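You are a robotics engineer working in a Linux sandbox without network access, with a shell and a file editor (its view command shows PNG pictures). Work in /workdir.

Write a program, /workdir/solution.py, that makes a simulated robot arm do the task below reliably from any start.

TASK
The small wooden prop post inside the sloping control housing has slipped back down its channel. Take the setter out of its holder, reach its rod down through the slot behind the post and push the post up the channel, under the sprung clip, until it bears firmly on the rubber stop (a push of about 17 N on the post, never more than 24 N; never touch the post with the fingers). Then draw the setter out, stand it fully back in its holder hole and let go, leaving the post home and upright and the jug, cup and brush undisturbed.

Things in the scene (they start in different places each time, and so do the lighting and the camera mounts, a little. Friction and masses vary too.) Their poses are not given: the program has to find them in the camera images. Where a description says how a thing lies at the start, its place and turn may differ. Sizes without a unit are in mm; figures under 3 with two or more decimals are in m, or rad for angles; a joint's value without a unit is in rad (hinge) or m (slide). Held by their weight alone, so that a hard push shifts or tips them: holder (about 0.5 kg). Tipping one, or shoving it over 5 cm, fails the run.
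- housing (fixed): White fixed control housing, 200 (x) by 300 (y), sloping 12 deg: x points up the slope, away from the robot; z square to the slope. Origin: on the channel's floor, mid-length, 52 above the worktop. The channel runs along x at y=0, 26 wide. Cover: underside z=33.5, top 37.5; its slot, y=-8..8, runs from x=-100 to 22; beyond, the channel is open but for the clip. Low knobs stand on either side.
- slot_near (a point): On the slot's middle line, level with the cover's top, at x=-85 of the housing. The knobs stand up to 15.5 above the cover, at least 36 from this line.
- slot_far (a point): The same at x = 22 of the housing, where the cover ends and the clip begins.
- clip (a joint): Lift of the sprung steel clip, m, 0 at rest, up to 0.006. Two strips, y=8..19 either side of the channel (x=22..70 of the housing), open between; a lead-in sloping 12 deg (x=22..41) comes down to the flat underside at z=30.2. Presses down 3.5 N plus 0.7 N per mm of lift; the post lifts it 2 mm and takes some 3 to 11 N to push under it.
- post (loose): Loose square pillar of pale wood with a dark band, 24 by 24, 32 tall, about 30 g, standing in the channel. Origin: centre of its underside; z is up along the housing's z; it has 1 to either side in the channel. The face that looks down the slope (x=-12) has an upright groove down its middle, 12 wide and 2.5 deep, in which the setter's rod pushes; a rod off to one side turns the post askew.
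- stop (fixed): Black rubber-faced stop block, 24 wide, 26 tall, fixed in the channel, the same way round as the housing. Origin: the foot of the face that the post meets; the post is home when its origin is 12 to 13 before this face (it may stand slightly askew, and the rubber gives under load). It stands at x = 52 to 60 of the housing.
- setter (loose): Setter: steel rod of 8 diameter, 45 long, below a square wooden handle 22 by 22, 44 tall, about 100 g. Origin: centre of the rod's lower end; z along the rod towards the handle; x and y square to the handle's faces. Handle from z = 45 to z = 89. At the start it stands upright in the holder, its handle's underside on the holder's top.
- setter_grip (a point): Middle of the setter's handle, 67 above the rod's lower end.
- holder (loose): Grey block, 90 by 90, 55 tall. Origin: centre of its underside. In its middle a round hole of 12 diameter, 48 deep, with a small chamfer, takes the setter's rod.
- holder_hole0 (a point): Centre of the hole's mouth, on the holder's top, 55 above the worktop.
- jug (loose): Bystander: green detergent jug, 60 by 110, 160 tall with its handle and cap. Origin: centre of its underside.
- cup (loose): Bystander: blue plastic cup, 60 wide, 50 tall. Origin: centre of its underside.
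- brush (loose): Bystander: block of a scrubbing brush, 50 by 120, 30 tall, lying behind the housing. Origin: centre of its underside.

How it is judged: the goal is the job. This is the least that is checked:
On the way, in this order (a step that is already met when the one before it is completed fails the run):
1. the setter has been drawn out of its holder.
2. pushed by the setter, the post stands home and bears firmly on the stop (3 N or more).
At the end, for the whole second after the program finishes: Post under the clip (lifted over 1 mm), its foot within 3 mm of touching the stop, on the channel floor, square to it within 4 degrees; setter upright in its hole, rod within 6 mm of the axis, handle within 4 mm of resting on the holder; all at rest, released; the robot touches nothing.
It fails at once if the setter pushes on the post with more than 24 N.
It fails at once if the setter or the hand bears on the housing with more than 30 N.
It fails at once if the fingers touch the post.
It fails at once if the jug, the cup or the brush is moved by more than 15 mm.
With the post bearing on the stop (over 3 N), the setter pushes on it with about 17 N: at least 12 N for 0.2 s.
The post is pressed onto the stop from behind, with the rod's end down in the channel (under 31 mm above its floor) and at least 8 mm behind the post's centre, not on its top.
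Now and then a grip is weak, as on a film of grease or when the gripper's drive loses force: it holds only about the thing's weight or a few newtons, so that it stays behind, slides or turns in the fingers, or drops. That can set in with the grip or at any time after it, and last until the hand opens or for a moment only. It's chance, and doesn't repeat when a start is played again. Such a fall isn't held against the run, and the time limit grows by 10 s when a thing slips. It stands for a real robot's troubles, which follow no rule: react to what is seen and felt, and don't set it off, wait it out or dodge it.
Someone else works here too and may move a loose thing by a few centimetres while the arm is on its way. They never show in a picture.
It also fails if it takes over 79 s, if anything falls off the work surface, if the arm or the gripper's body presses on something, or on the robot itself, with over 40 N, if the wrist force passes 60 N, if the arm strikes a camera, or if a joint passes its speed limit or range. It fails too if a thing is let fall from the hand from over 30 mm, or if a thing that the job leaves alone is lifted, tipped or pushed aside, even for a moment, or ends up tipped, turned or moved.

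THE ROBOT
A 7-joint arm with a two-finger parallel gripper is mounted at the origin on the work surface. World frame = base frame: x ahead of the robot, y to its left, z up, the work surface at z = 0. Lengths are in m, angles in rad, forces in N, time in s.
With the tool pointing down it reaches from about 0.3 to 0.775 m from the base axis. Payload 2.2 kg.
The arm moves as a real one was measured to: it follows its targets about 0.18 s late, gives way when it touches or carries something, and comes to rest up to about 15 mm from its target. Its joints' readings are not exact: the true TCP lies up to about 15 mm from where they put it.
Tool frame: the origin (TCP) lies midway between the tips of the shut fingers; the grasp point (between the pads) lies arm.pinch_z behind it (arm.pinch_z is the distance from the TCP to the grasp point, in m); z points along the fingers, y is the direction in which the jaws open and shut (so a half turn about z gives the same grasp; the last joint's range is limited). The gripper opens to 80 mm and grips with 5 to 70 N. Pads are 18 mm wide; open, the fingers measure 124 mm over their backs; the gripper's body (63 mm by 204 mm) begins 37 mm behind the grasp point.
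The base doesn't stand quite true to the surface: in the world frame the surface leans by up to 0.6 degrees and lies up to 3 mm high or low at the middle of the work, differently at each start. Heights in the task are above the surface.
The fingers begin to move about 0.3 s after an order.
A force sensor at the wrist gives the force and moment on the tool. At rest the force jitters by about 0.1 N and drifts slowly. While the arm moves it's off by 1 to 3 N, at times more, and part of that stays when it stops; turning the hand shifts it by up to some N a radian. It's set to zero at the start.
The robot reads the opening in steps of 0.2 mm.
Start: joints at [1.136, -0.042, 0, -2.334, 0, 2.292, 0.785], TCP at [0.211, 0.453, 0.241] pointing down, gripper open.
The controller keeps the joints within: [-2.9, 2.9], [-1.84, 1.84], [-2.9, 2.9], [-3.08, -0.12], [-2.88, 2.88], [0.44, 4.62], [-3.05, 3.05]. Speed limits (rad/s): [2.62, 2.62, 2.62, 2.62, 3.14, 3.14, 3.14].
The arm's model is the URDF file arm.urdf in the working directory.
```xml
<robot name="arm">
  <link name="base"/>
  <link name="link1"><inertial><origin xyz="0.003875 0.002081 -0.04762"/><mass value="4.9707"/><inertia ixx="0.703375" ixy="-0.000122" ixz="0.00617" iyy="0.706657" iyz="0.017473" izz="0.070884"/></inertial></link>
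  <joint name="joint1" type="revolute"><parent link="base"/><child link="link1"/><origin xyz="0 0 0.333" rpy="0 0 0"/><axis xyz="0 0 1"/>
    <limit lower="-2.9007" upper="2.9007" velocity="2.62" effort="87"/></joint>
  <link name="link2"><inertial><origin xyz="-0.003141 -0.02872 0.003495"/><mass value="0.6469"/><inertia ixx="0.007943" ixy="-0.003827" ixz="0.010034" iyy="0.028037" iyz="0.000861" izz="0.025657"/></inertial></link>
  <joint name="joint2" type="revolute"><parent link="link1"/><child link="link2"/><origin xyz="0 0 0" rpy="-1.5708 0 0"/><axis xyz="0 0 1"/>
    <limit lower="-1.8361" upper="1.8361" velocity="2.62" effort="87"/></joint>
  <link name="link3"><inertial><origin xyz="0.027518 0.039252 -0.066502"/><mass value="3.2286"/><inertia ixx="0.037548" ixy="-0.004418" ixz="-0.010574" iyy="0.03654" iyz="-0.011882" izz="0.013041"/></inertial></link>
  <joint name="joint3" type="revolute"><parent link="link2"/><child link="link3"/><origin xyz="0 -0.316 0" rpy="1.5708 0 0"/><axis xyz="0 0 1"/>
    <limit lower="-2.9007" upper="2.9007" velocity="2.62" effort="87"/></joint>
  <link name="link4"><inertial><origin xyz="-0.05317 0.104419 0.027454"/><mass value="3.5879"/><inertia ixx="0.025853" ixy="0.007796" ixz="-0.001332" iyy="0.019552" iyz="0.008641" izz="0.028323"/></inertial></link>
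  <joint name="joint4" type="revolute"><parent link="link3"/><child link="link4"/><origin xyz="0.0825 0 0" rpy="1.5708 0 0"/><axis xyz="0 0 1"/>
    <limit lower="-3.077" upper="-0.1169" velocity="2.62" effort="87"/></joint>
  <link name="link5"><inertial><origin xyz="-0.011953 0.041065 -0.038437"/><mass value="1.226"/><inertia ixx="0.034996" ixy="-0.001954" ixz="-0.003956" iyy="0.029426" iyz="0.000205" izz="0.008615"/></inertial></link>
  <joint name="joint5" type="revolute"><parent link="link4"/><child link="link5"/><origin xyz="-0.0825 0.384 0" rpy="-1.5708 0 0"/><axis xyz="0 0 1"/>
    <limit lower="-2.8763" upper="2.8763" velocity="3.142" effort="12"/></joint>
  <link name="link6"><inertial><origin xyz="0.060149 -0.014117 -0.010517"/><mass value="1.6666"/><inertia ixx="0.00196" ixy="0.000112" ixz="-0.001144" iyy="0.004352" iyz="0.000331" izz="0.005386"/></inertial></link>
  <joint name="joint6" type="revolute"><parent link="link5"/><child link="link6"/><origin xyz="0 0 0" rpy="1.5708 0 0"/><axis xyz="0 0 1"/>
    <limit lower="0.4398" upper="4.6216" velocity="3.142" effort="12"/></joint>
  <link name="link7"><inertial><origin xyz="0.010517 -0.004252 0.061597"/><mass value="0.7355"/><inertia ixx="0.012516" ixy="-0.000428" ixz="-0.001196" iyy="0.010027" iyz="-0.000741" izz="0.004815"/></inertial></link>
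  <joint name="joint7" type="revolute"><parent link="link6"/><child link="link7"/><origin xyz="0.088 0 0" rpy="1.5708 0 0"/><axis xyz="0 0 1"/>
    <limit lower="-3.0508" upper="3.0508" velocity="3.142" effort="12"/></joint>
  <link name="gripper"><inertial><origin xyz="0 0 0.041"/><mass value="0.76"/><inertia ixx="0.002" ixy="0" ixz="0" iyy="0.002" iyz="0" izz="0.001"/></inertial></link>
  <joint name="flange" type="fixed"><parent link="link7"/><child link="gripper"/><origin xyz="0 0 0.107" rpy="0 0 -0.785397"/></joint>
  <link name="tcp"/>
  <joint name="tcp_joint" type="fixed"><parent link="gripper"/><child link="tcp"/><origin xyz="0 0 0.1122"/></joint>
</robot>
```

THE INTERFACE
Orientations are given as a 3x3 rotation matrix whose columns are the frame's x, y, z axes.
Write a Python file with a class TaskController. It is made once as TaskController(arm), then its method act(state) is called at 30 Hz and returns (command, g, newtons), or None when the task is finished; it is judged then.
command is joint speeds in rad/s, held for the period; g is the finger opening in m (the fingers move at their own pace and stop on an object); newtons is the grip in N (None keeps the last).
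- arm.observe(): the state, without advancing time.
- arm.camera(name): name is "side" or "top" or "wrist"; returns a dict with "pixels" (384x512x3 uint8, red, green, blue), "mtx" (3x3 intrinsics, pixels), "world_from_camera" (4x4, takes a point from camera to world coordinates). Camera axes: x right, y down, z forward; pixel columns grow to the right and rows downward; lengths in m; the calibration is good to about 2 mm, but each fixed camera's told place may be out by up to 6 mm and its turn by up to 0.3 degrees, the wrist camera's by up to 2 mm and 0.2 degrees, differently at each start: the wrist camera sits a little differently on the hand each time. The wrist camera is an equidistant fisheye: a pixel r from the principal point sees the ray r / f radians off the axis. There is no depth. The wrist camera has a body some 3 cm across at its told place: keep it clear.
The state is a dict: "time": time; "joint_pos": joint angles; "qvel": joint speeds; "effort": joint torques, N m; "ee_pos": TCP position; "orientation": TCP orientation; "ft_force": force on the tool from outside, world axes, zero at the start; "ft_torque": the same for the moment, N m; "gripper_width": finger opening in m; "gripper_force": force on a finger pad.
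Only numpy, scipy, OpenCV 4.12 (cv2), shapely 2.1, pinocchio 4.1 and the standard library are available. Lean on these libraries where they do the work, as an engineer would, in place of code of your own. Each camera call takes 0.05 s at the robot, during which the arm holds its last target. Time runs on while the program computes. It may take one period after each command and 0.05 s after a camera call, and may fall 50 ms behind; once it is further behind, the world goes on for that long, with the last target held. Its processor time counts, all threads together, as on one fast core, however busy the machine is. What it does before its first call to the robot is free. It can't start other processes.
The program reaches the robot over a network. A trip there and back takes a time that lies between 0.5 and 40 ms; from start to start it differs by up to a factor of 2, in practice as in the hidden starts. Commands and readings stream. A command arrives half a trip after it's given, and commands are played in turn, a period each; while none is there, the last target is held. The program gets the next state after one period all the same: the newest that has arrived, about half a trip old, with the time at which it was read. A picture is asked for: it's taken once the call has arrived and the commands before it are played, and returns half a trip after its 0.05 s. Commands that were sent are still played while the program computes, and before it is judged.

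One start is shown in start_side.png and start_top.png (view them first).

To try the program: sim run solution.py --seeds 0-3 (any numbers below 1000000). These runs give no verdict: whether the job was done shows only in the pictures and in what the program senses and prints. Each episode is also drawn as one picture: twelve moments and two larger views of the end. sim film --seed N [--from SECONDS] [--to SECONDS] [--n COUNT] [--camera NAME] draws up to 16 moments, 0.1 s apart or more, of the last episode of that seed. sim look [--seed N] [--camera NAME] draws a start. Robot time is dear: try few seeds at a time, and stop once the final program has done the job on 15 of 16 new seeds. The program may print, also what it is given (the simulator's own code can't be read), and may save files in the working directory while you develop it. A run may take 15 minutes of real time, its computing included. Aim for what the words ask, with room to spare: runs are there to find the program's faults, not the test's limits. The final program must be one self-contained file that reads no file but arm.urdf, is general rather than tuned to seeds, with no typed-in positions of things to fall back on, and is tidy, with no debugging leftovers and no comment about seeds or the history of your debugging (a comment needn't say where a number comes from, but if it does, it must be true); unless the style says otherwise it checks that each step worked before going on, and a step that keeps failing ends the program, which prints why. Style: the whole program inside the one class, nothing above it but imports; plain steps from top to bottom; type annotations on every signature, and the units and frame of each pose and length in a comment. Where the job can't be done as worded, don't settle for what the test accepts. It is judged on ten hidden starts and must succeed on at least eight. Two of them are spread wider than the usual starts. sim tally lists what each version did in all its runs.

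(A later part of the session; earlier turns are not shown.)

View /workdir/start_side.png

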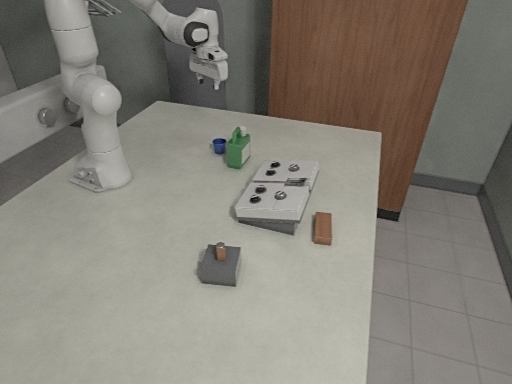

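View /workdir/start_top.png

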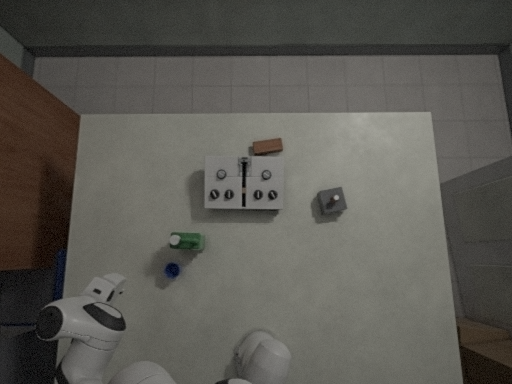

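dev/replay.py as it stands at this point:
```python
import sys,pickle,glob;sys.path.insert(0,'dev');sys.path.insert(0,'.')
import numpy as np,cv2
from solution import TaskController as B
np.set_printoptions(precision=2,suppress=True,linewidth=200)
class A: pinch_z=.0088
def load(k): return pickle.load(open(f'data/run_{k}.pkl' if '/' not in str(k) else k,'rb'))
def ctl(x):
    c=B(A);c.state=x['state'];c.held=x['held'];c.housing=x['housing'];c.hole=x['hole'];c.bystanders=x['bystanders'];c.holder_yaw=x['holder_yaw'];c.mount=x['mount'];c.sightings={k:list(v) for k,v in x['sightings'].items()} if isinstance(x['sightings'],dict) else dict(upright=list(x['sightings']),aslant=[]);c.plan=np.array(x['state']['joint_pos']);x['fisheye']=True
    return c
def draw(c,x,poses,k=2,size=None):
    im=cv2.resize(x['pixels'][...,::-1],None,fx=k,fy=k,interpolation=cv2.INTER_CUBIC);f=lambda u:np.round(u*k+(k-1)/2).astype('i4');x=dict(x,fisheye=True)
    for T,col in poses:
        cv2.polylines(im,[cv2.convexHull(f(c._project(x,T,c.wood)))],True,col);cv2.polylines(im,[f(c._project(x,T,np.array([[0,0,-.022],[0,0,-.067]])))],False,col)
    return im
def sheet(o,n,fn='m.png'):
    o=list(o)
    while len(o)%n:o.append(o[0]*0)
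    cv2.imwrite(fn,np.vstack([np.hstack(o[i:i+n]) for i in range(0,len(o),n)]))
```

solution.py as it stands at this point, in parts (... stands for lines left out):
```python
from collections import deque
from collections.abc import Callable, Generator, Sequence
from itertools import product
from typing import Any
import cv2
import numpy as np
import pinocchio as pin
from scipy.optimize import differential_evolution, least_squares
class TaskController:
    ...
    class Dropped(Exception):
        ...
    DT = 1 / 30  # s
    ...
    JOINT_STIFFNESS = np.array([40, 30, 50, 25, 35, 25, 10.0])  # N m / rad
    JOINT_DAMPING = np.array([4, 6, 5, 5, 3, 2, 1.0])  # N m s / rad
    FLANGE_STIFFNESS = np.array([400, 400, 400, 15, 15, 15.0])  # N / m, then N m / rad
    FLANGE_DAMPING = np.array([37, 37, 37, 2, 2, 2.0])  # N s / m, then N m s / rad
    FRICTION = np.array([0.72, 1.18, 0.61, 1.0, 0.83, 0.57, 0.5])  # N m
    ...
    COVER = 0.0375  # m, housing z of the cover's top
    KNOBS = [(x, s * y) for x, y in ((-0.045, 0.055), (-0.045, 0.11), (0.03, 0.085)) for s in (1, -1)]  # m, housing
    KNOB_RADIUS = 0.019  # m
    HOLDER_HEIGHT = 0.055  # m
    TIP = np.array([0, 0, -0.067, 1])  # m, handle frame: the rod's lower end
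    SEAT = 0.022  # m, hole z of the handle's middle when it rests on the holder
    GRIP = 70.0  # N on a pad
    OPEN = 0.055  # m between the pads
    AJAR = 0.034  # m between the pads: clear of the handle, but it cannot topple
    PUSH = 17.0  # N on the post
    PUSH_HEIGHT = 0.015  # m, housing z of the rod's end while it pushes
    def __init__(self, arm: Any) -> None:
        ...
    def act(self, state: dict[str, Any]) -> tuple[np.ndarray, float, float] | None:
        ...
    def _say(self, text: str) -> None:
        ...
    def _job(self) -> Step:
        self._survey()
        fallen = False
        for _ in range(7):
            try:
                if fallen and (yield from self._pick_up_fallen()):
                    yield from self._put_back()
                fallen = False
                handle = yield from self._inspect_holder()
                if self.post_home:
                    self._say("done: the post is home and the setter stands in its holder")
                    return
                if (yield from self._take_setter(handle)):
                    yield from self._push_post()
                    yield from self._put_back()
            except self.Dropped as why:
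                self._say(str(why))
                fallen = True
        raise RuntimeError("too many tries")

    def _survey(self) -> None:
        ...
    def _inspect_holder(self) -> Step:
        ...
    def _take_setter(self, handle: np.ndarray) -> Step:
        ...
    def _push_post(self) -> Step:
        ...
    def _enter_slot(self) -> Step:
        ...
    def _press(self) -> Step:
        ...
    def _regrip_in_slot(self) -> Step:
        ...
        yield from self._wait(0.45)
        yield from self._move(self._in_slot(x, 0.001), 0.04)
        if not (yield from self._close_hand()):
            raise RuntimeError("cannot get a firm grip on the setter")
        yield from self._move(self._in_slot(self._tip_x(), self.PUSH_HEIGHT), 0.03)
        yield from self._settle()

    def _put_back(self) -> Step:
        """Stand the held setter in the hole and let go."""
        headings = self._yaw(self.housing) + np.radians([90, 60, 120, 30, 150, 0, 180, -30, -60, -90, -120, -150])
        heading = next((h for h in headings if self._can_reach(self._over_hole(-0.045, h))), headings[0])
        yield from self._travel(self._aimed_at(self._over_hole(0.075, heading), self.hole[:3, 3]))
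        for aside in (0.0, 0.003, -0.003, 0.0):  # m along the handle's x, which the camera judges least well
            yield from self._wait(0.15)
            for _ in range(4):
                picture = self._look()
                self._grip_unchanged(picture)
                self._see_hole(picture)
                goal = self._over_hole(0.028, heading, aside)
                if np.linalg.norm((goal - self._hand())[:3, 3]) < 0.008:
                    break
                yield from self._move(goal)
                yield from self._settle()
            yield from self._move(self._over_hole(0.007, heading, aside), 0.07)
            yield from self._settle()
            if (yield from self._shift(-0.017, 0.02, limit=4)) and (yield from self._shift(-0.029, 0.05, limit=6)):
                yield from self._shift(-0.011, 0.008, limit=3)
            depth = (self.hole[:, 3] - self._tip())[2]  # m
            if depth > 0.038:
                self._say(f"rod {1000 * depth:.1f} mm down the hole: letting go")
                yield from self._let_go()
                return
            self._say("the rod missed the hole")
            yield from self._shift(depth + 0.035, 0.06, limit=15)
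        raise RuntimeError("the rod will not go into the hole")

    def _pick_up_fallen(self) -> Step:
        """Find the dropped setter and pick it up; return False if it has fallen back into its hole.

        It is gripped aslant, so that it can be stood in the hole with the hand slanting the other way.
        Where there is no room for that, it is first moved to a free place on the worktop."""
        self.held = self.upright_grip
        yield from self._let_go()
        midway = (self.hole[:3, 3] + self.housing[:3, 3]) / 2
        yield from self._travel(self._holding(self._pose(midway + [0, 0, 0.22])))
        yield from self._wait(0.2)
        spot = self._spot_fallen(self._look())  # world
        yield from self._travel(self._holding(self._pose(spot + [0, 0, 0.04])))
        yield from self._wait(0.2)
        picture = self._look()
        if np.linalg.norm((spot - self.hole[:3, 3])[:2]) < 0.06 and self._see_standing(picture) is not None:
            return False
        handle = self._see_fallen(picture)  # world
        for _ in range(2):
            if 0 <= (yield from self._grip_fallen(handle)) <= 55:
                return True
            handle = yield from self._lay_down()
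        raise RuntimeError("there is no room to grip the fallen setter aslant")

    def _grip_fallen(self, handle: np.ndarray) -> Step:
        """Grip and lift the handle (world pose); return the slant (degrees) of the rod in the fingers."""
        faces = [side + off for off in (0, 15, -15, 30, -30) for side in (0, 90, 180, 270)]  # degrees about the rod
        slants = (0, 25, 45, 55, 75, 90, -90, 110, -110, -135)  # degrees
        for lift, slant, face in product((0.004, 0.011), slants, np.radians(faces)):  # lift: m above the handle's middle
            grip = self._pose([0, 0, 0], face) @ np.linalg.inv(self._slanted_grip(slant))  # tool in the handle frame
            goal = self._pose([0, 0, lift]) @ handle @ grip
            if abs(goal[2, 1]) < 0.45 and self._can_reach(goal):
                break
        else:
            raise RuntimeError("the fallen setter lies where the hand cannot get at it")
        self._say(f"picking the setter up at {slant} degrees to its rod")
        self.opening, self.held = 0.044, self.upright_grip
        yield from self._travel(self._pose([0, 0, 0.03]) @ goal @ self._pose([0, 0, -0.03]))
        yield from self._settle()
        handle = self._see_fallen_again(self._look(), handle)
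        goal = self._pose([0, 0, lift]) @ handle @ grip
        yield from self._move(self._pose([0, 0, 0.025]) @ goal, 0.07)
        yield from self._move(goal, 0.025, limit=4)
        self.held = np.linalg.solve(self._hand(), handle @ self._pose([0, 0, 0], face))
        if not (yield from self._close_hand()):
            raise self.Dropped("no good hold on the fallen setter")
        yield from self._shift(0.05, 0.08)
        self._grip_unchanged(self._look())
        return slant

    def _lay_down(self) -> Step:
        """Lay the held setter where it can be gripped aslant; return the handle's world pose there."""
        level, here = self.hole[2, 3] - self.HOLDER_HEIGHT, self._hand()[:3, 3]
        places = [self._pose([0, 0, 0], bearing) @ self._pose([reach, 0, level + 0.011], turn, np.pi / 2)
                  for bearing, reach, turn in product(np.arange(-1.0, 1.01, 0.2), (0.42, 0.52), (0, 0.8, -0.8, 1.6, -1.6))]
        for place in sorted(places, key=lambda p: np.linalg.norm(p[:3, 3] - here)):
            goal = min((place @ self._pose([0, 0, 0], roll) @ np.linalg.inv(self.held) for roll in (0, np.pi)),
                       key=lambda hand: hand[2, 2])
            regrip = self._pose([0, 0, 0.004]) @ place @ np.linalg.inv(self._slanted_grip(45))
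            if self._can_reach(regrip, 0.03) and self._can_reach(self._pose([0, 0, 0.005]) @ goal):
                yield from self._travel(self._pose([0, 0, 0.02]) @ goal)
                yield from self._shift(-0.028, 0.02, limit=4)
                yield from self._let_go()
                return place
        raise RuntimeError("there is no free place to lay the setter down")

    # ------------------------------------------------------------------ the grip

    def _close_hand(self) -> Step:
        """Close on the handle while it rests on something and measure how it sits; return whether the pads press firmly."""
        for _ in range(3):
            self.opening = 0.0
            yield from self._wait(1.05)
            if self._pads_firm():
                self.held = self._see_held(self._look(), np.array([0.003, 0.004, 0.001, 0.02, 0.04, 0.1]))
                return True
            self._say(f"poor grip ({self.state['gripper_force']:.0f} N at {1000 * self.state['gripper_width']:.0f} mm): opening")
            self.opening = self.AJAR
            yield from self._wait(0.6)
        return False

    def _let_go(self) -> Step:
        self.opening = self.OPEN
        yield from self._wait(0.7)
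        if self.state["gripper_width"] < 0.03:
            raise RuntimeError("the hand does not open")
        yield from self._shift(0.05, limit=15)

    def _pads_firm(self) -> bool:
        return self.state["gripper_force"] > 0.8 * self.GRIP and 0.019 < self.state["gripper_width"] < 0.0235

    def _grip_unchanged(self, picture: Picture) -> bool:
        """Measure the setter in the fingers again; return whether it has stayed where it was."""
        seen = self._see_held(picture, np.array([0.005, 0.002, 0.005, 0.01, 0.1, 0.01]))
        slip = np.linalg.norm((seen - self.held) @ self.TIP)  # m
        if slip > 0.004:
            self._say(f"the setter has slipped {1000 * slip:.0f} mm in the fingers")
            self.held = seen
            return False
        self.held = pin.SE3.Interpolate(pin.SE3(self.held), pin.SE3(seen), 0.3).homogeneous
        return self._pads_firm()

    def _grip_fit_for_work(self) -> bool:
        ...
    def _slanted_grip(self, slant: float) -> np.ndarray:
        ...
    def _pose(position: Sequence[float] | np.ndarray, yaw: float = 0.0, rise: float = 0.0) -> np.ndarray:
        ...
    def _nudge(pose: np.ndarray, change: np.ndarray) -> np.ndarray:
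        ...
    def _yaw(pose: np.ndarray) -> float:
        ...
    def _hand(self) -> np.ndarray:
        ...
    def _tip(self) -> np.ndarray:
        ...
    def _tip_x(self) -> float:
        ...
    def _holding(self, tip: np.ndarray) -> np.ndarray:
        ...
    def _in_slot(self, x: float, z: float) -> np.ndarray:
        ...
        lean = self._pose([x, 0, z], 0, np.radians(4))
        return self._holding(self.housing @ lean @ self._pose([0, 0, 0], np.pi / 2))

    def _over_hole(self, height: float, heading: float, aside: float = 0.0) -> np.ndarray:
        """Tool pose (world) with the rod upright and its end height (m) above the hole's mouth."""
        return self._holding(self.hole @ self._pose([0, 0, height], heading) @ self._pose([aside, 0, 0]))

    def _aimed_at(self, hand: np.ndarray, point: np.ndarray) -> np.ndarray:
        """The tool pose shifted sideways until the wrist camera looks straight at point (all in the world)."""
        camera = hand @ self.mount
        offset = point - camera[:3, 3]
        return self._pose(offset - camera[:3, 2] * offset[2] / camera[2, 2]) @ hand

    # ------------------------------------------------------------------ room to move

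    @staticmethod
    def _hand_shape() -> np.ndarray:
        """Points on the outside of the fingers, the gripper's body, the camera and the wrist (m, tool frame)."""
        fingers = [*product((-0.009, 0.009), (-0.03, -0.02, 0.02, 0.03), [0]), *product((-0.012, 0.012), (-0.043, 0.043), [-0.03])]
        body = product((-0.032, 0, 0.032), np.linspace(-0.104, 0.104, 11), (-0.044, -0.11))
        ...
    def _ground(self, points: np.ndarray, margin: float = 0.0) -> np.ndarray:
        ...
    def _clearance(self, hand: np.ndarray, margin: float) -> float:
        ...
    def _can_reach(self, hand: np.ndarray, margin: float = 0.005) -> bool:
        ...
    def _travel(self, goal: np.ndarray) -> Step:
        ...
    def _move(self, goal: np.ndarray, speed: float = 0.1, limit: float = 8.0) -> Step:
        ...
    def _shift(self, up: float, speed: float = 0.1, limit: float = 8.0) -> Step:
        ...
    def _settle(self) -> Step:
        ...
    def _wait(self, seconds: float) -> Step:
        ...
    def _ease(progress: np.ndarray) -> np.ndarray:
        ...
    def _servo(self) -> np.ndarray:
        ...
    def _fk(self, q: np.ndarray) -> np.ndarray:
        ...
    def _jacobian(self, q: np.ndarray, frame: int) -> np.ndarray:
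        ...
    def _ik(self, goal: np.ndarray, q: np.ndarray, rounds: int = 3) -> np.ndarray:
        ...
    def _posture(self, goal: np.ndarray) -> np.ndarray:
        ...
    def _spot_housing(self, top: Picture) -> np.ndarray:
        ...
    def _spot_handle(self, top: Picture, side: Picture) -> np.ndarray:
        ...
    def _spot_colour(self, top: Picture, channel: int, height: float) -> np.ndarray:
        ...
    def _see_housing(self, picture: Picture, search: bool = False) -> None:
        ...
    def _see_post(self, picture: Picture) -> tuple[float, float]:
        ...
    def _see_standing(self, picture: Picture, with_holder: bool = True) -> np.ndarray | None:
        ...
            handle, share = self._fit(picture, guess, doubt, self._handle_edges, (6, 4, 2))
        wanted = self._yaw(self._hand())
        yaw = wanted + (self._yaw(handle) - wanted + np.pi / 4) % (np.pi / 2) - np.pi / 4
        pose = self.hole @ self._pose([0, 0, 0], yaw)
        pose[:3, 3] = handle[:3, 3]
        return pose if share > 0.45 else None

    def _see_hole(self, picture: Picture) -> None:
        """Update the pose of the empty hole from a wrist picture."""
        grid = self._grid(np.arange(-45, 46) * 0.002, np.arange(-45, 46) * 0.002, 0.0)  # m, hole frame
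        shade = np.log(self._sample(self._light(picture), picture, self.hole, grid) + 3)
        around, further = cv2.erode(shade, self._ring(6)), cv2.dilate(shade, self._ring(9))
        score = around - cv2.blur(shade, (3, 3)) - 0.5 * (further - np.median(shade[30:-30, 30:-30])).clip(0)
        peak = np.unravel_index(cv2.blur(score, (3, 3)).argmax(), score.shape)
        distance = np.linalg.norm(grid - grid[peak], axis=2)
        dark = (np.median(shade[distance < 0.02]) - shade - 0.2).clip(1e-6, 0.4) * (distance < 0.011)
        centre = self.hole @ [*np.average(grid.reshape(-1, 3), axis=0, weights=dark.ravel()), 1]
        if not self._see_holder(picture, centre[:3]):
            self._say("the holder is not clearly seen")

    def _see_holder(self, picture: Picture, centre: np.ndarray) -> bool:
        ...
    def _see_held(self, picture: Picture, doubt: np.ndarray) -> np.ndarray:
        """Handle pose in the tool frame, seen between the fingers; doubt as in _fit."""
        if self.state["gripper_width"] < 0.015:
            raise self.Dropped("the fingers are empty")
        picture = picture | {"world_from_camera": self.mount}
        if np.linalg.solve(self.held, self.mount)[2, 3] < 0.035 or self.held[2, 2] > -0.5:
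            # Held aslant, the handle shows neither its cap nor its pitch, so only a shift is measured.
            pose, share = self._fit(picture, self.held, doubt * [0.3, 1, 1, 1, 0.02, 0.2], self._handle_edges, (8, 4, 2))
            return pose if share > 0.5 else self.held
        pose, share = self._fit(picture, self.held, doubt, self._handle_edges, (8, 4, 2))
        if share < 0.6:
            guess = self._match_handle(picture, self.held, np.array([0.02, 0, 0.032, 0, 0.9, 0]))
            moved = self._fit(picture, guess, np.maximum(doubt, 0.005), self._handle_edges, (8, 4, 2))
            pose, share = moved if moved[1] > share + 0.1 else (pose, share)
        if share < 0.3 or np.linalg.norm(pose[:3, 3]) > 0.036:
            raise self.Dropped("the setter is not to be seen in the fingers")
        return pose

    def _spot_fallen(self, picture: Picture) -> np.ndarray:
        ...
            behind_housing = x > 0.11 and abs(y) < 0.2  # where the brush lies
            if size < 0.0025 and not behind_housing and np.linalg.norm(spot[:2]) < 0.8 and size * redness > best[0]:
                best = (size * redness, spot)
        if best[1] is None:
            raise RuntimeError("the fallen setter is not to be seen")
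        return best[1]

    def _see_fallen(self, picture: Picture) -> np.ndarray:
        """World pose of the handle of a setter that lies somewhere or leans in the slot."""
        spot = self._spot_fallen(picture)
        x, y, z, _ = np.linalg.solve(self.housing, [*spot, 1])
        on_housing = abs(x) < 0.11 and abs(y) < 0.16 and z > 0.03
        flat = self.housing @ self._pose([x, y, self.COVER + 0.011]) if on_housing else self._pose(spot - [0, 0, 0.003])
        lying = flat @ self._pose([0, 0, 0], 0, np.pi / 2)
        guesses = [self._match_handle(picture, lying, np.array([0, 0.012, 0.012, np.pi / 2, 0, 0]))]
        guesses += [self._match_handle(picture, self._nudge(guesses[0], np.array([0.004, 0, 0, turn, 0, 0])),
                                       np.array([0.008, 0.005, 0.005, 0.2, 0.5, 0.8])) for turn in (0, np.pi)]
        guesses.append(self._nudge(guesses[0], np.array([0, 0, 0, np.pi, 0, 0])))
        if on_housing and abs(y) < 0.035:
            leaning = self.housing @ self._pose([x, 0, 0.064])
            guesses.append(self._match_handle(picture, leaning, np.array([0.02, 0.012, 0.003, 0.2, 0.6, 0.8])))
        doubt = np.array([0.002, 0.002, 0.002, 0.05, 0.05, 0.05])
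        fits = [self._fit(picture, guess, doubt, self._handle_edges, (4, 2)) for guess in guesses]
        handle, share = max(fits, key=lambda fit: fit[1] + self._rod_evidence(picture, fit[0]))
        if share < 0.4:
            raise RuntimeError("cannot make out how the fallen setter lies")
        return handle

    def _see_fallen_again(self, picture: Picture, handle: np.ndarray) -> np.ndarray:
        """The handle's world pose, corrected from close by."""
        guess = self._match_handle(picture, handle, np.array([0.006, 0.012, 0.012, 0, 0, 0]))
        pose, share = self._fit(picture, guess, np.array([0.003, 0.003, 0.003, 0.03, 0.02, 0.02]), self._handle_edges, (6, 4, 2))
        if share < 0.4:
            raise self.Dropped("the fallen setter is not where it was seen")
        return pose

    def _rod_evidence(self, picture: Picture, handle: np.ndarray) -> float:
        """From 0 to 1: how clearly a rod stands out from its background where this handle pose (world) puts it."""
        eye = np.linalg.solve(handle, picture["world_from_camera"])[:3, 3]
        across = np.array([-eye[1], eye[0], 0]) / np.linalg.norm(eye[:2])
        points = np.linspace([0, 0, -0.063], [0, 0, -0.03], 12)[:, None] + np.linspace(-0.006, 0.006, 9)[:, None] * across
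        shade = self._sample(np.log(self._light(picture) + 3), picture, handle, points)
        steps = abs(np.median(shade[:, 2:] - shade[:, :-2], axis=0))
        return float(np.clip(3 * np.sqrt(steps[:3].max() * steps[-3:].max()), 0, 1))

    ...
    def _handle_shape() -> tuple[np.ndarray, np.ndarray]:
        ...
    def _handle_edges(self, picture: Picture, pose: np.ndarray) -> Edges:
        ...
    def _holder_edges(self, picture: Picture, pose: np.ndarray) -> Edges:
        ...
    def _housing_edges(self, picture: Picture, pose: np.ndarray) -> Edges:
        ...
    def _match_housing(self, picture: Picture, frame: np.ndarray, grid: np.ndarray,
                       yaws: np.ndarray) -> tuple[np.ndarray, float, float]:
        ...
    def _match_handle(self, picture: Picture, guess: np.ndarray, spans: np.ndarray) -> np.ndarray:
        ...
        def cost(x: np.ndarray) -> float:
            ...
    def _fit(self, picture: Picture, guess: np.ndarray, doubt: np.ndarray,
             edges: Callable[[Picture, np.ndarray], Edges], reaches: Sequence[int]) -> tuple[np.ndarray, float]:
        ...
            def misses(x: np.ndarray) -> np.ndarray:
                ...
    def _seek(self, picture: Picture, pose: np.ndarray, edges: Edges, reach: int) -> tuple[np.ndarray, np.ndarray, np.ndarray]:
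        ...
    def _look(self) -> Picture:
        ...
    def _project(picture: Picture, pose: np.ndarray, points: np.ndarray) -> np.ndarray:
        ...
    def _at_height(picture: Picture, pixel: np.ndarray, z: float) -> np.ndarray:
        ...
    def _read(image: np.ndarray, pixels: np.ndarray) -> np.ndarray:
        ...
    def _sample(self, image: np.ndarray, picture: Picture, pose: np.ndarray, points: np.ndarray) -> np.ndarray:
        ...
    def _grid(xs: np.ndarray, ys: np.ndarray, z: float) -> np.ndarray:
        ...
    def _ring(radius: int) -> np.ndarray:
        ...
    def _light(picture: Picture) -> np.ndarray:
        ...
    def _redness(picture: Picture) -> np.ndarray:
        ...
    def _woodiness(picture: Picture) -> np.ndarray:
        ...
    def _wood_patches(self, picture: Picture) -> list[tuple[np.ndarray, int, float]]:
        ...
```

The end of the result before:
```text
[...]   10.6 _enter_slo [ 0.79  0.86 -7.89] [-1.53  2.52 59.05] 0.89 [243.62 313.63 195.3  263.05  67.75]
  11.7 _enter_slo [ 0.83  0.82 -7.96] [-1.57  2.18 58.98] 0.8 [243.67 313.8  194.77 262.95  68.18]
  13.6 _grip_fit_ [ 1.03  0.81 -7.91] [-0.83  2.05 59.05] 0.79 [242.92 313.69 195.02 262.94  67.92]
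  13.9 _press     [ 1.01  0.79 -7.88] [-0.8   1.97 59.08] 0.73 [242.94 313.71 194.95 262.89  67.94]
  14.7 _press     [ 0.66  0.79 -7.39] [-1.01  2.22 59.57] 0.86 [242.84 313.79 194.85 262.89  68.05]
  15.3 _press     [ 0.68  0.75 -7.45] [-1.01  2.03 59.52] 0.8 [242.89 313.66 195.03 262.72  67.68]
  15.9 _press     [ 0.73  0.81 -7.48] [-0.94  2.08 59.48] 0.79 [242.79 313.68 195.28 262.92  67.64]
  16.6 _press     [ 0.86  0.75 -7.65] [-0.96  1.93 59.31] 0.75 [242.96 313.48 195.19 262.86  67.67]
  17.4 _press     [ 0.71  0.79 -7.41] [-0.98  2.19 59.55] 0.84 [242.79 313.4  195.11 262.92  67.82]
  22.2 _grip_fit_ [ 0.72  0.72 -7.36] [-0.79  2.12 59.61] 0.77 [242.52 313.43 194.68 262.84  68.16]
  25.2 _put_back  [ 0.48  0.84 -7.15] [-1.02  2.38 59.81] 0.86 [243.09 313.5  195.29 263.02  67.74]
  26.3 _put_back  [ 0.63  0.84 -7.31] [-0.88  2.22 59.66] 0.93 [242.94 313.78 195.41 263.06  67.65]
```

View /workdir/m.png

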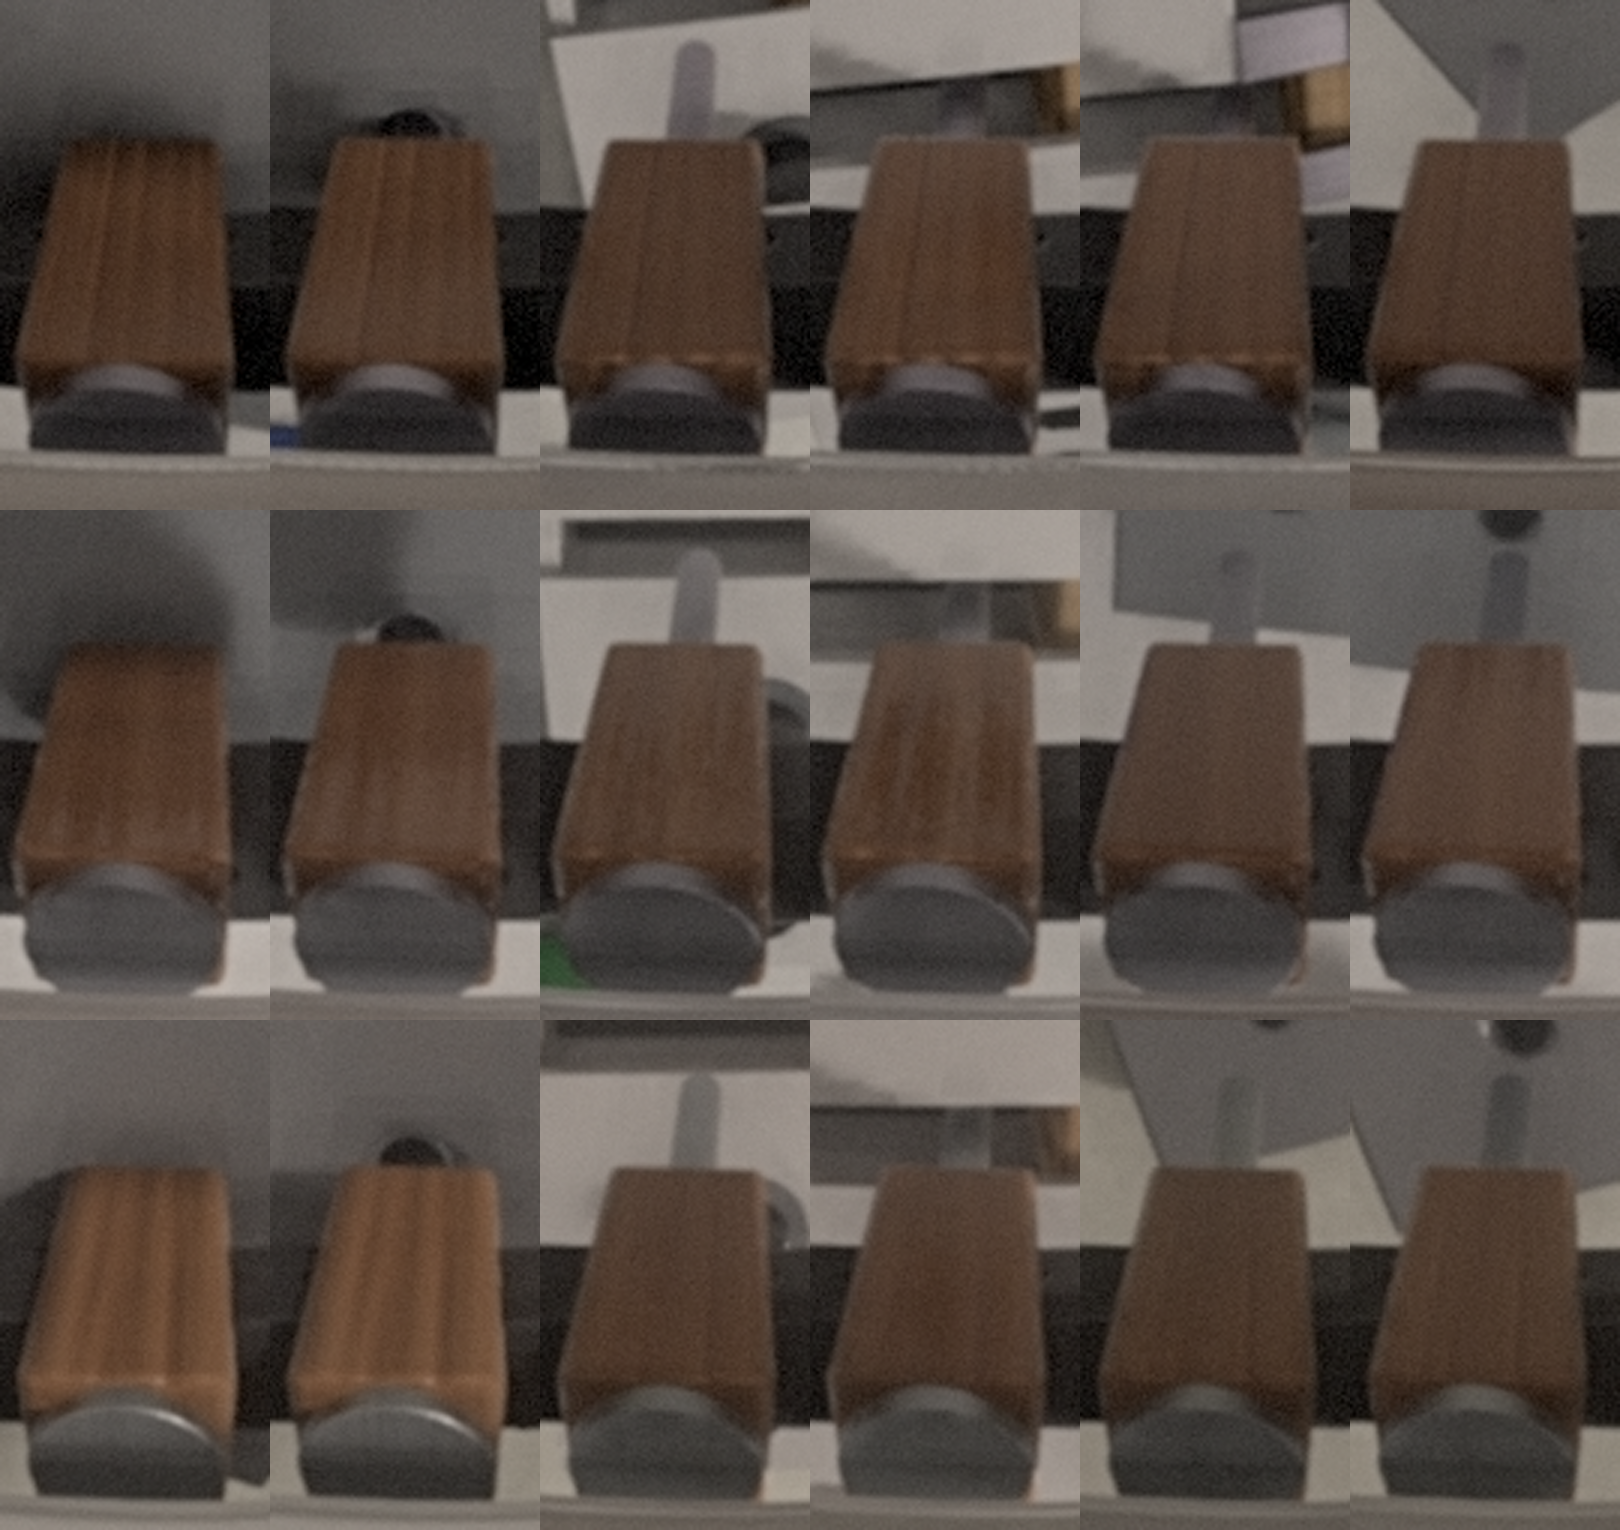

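```bash
cd /workdir; python3 - <<'E'
s=open('solution.py').read()
def rep(a,b):
    global s
    assert s.count(a)==1,(s.count(a),a); s=s.replace(a,b)
def cut(a,b,new):
    global s
    i=s.index(a);j=s.index(b,i);s=s[:i]+new+s[j:]
cut("    def _put_back(","    # ------------------------------------------------------------------ the grip",'''    def _put_back(self) -> Step:
        """Stand the held setter in the hole and let go."""
        headings = self._yaw(self.housing) + np.radians([90, 60, 120, 30, 150, 0, 180, -30, -60, -90, -120, -150])
        heading = next((h for h in headings if self._can_reach(self._over_hole(-0.045, h))), headings[0])
        # The first look is from where the rod and the handle do not hide the hole.
        height, back = (0.045, 0.02) if self._aslant() else (0.075, -0.03)  # m, hole frame
        yield from self._travel(self._over_hole(height, heading, back))
        for aside in (0.0, 0.003, -0.003, 0.0):  # m along the handle's x, which the camera judges least well
            yield from self._line_up_with_hole(heading, aside)
            if (yield from self._shift(-0.017, 0.025, limit=4)) and (yield from self._shift(-0.029, 0.06, limit=6)):
                yield from self._shift(-0.011, 0.01, limit=3)
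            depth = (self.hole[:, 3] - self._tip())[2]  # m
            if 0.038 < depth < 0.051 or depth > 0.038 and not self._pads_firm():
                self._say(f"rod {1000 * depth:.1f} mm down the hole: letting go")
                yield from self._let_go()
                return
            self._say("the rod missed the hole")
            yield from self._shift(depth + 0.03, 0.06, limit=15)
        raise RuntimeError("the rod will not go into the hole")

    def _line_up_with_hole(self, heading: float, aside: float) -> Step:
        """Bring the rod's end to just above the hole, as seen from close by; arguments as in _over_hole."""
        yield from self._wait(0.15)
        for look in range(5):
            picture = self._look()
            self._grip_unchanged(picture)
            seen = self._see_hole(picture)
            if not seen:
                self._say("the hole is not to be seen: looking from elsewhere")
                yield from self._move(self._over_hole(0.05, heading, 0.025 * (-1) ** look))
                yield from self._settle()
                continue
            hover = self._over_hole(0.028, heading, aside)
            close = np.linalg.norm((hover - self._hand())[:3, 3]) < 0.008
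            yield from self._move(self._over_hole(0.007, heading, aside) if close else hover)
            yield from self._settle()
            if close:
                return
        raise RuntimeError("cannot line the rod up with the hole")

    # ------------------------------------------------------------------ after a drop

    def _pick_up_fallen(self) -> Step:
        """Find the dropped setter and pick it up; return False if it has fallen back into its hole.

        It is gripped aslant, so that it can be stood in the hole with the hand slanting the other way.
        If it does not lie flat with room for that, it is first moved to a free place on the worktop."""
        self.opening, self.held = self.OPEN, self.upright_grip
        midway = (self.hole[:3, 3] + self.housing[:3, 3]) / 2
        yield from self._travel(self._holding(self._pose(midway + [0, 0, 0.22])))
        yield from self._wait(0.2)
        spot = self._spot_fallen(self._look())  # world
        for _ in range(3):
            self.held = self.upright_grip
            yield from self._travel(self._holding(self._pose(spot + [0, 0, 0.04], self._yaw(self._hand()))))
            yield from self._wait(0.2)
            picture = self._look()
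            if np.linalg.norm((spot - self.hole[:3, 3])[:2]) < 0.04 and self._see_standing(picture) is not None:
                return False
            handle, flat = self._see_fallen(picture)  # world
            slants = (45, 55) * flat + (90, -90, 75, -75, 110, -110, 50, -50, 25, -25, 0, -135)
            slant = yield from self._grip_fallen(handle, slants)
            if flat and slant in (45, 55) and self._pads_firm():
                return True
            spot = yield from self._lay_down()
        raise RuntimeError("cannot get a grip from which to stand the setter up")

    def _grip_fallen(self, handle: np.ndarray, slants: Sequence[int]) -> Step:
        """Grip and lift the handle (world pose) with the first of the slants (degrees) that has room, and return that."""
        faces = [side + off for off in (0, 15, -15, 30, -30) for side in (0, 90, 180, 270)]  # degrees about the rod
        for lift, slant, face in product((0.004, 0.011), slants, np.radians(faces)):  # lift: m above the handle's middle
            grip = self._pose([0, 0, 0], face) @ np.linalg.inv(self._slanted_grip(slant))  # tool in the handle frame
            goal = self._pose([0, 0, lift]) @ handle @ grip
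            if abs(goal[2, 1]) < 0.3 and self._can_reach(goal):
                break
        else:
            raise RuntimeError("the fallen setter lies where the hand cannot get at it")
        self._say(f"picking the setter up at {slant} degrees to its rod")
        self.opening = 0.046
        yield from self._travel(self._pose([0, 0, 0.025]) @ goal @ self._pose([0, 0, -0.02]))
        yield from self._settle()
        handle = self._see_fallen_again(self._look(), handle)
        goal = self._pose([0, 0, lift]) @ handle @ grip
        yield from self._move(self._pose([0, 0, 0.02]) @ goal)
        yield from self._move(goal, 0.03, limit=4)
        self.held = np.linalg.solve(self._hand(), handle @ self._pose([0, 0, 0], face))
        if not (yield from self._close_hand(widest=0.032)):
            raise self.Dropped("no good hold on the fallen setter")
        yield from self._shift(0.04, 0.1, limit=12)
        if self.state["gripper_width"] < 0.015:
            raise self.Dropped("the fallen setter has slid out of the fingers")
        return slant

    def _lay_down(self) -> Step:
        """Lay the held setter where it can be gripped aslant; return that place (m, world)."""
        level, options = self.hole[2, 3] - self.HOLDER_HEIGHT + 0.011, []  # m, world z of a lying handle's middle
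        for bearing, reach, turn in product(np.arange(-1.0, 1.01, 0.2), (0.4, 0.5), np.arange(-1.8, 1.9, 0.6)):
            place = self._pose([0, 0, 0], bearing) @ self._pose([reach, 0, level], turn, np.pi / 2)
            rolled = [place @ self._pose([0, 0, 0], roll) @ np.linalg.inv(self.held) for roll in (0, np.pi)]
            options.append((min(rolled, key=lambda hand: hand[2, 2]), place))
        for goal, place in sorted(options, key=lambda option: np.linalg.norm((option[0] - self._hand())[:3] * [0.1, 0.1, 0.1, 1])):
            regrip = self._pose([0, 0, 0.004]) @ place @ np.linalg.inv(self._slanted_grip(45))
            if self._can_reach(regrip, 0.04) and self._can_reach(self._pose([0, 0, 0.008]) @ goal):
                yield from self._travel(self._pose([0, 0, 0.025]) @ goal)
                yield from self._shift(-0.033, 0.03, limit=4)
                yield from self._let_go()
                return place[:3, 3]
        raise RuntimeError("there is no free place to lay the setter down")

''')
rep("def _close_hand(self) -> Step:","def _close_hand(self, widest: float = 0.0235) -> Step:")
rep("""            if self._pads_firm():
                self.held = self._see_held(self._look(), np.array([0.003, 0.004, 0.001, 0.02, 0.04, 0.1]))""","""            if self._pads_firm(widest):
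                self.held = self._see_held(self._look(), np.array([0.003, 0.004, 0.002, 0.02, 0.04, 0.1]))""")
cut("    def _pads_firm(","    def _grip_unchanged(",'''    def _pads_firm(self, widest: float = 0.0235) -> bool:
        """Whether the pads press with their full force on something from the handle's width up to widest (m)."""
        return self.state["gripper_force"] > 0.8 * self.GRIP and 0.019 < self.state["gripper_width"] < widest

    def _aslant(self) -> bool:
        """Whether the held rod is more than about 35 degrees off the fingers' direction."""
        return bool(self.held[2, 2] > -0.82)

''')
cut("    def _aimed_at(","    # ------------------------------------------------------------------ room","")
rep("        if np.linalg.solve(self.held, self.mount)[2, 3] < 0.035 or self.held[2, 2] > -0.5:\n","        if self._aslant():\n")
rep("doubt * [0.3, 1, 1, 1, 0.02, 0.2], self._handle_edges, (8, 4, 2))\n            return pose if share > 0.5 else self.held","doubt * [0.5, 1, 1, 1, 0.02, 0.2], self._handle_edges, (12, 8, 4, 2))\n            return pose if share > 0.45 else self.held")
rep("""        if share < 0.3 or np.linalg.norm(pose[:3, 3]) > 0.036:
            raise self.Dropped("the setter is not to be seen in the fingers")
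        return pose
""","""        if share > 0.3 and np.linalg.norm(pose[:3, 3]) < 0.036:
            return pose
        if self.state["gripper_force"] < 1:
            raise self.Dropped("the setter is neither seen nor felt in the fingers")
        return self.held
""")
rep('''    def _see_hole(self, picture: Picture) -> None:
        """Update the pose of the empty hole from a wrist picture."""''','''    def _see_hole(self, picture: Picture) -> bool:
        """Update the pose of the empty hole from a wrist picture; return whether it was seen."""''')
rep("""        if not self._see_holder(picture, centre[:3]):
            self._say("the holder is not clearly seen")
""","""        return bool(score[peak] > 0.2) and self._see_holder(picture, centre[:3])
""")
cut("    def _see_fallen(","    def _rod_evidence(",'''    def _see_fallen(self, picture: Picture) -> tuple[np.ndarray, bool]:
        """World pose of the fallen setter's handle, and whether it lies flat."""
        spot = self._spot_fallen(picture)
        x, y, z, _ = np.linalg.solve(self.housing, [*spot, 1])
        on_housing = abs(x) < 0.11 and abs(y) < 0.16 and z > 0.03
        base = self.housing @ self._pose([x, y, self.COVER + 0.011]) if on_housing else self._pose(spot - [0, 0, 0.003])
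        lying = self._match_handle(picture, base @ self._pose([0, 0, 0], 0, np.pi / 2), np.array([0, 0.012, 0.012, np.pi / 2, 0, 0]))
        guesses = [lying, self._nudge(lying, np.array([0, 0, 0, np.pi, 0, 0]))]  # the rod may be at either end
        handle, share = self._best_handle(picture, guesses, np.array([0.004, 0.002, 0.002, 0.05, 0.002, 0.005]))
        if share > 0.7 and not on_housing:
            return handle, True
        guesses = [self._match_handle(picture, self._nudge(guess, np.array([0.003, 0, 0, 0, 0, 0])),
                                      np.array([0.008, 0.005, 0.005, 0.2, 0.6, 0.8])) for guess in guesses]
        if on_housing and abs(y) < 0.035:  # it may lean in the slot
            upright = self.housing @ self._pose([x, 0, 0.064])
            guesses.append(self._match_handle(picture, upright, np.array([0.02, 0.012, 0.003, 0.2, 0.6, 0.8])))
        handle, share = self._best_handle(picture, [handle, *guesses], np.array([0.002, 0.002, 0.002, 0.05, 0.05, 0.05]))
        if share < 0.4:
            raise RuntimeError("cannot make out how the fallen setter lies")
        return handle, False

    def _best_handle(self, picture: Picture, guesses: list[np.ndarray], doubt: np.ndarray) -> tuple[np.ndarray, float]:
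        """Fit each guess (world) as in _fit and return the one that best explains both the handle and the rod."""
        fits = [self._fit(picture, guess, doubt, self._handle_edges, (4, 2)) for guess in guesses]
        return max(fits, key=lambda fit: fit[1] + self._rod_evidence(picture, fit[0]))

    def _see_fallen_again(self, picture: Picture, handle: np.ndarray) -> np.ndarray:
        """The handle's world pose, corrected from close by."""
        guess = self._match_handle(picture, handle, np.array([0.008, 0.012, 0.012, 0, 0, 0]))
        pose, share = self._fit(picture, guess, np.array([0.003, 0.003, 0.003, 0.03, 0.002, 0.01]), self._handle_edges, (6, 4, 2))
        return pose if share > 0.5 else guess

''')
open('solution.py','w').write(s)
E
python3 - <<'E'
import sys,time,glob;sys.path.insert(0,'/workdir/dev')
from replay import *
o=[]
for f in sorted(glob.glob('data/f[12]/*.pkl')):
    l,p=load(f)
    for x in p:
      if len(x['fits'])>=4 and '_pick_up_fallen' in x['who'] and x['state']['orientation'][2,2]<-.9:
        c=ctl(x);c.trail.extend([c.plan]*4);t=time.time()
        try:
            H,flat=c._see_fallen(x);print(f,flat,H[:3,3],H[:3,2],round(time.time()-t,2));o.append(draw(c,x,[(H,(0,255,0))],1));next(c._grip_fallen(H,(45, 55) * flat + (90, -90, 75, -75, 110, -110, 50, -50, 25, -25, 0, -135)))
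        except RuntimeError as e: print(f,e)
sheet(o,3)
for f in glob.glob('data/f[12]/*.pkl')+['data/run_%d.pkl'%k for k in (12507,16299,47841,13899)]:
    l,p=load(f);r=[]
    for x in p:
        if x['who'][1]=='_put_back': c=ctl(x);r.append(c._see_hole(x))
    if r: print(f,r)
E
```

View /workdir/m.png

```text
data/f1/run_14815.pkl True [ 0.43 -0.07  0.01] [ 1.    0.09 -0.  ] 0.17
 21.8 s  picking the setter up at 90 degrees to its rod
data/f1/run_15544.pkl True [ 0.47 -0.02  0.02] [-0.99  0.11  0.  ] 0.16
 18.7 s  picking the setter up at 90 degrees to its rod
data/f1/run_22229.pkl True [ 0.48 -0.03  0.01] [0.88 0.47 0.  ] 0.13
 17.6 s  picking the setter up at 90 degrees to its rod
data/f1/run_24222.pkl cannot make out how the fallen setter lies
data/f1/run_46586.pkl False [ 0.59 -0.02  0.09] [-0.94  0.18 -0.3 ] 1.05
 48.7 s  picking the setter up at 90 degrees to its rod
data/f1/run_480.pkl True [0.51 0.54 0.02] [-0.34 -0.94  0.  ] 0.17
 33.3 s  picking the setter up at 45 degrees to its rod
data/f2/run_15544.pkl True [ 0.48 -0.05  0.01] [-0.88  0.48  0.  ] 0.16
 18.8 s  picking the setter up at 45 degrees to its rod
data/f2/run_480.pkl True [0.57 0.47 0.02] [-0.75 -0.66 -0.  ] 0.15
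 32.9 s  picking the setter up at 45 degrees to its rod
data/f2/run_480.pkl False [0.43 0.42 0.08] [0.9  0.18 0.39] 1.14
 76.5 s  picking the setter up at 90 degrees to its rod
data/f1/run_480.pkl [True, True, True, False]
data/f1/run_46586.pkl [True]
data/f2/run_480.pkl [True, True, True, False, False, False]
data/f2/run_15544.pkl [False, True, True, True, True, True]
data/run_12507.pkl [True, True]
data/run_16299.pkl [True, True]
data/run_47841.pkl [True, True]
data/run_13899.pkl [True, True]
```

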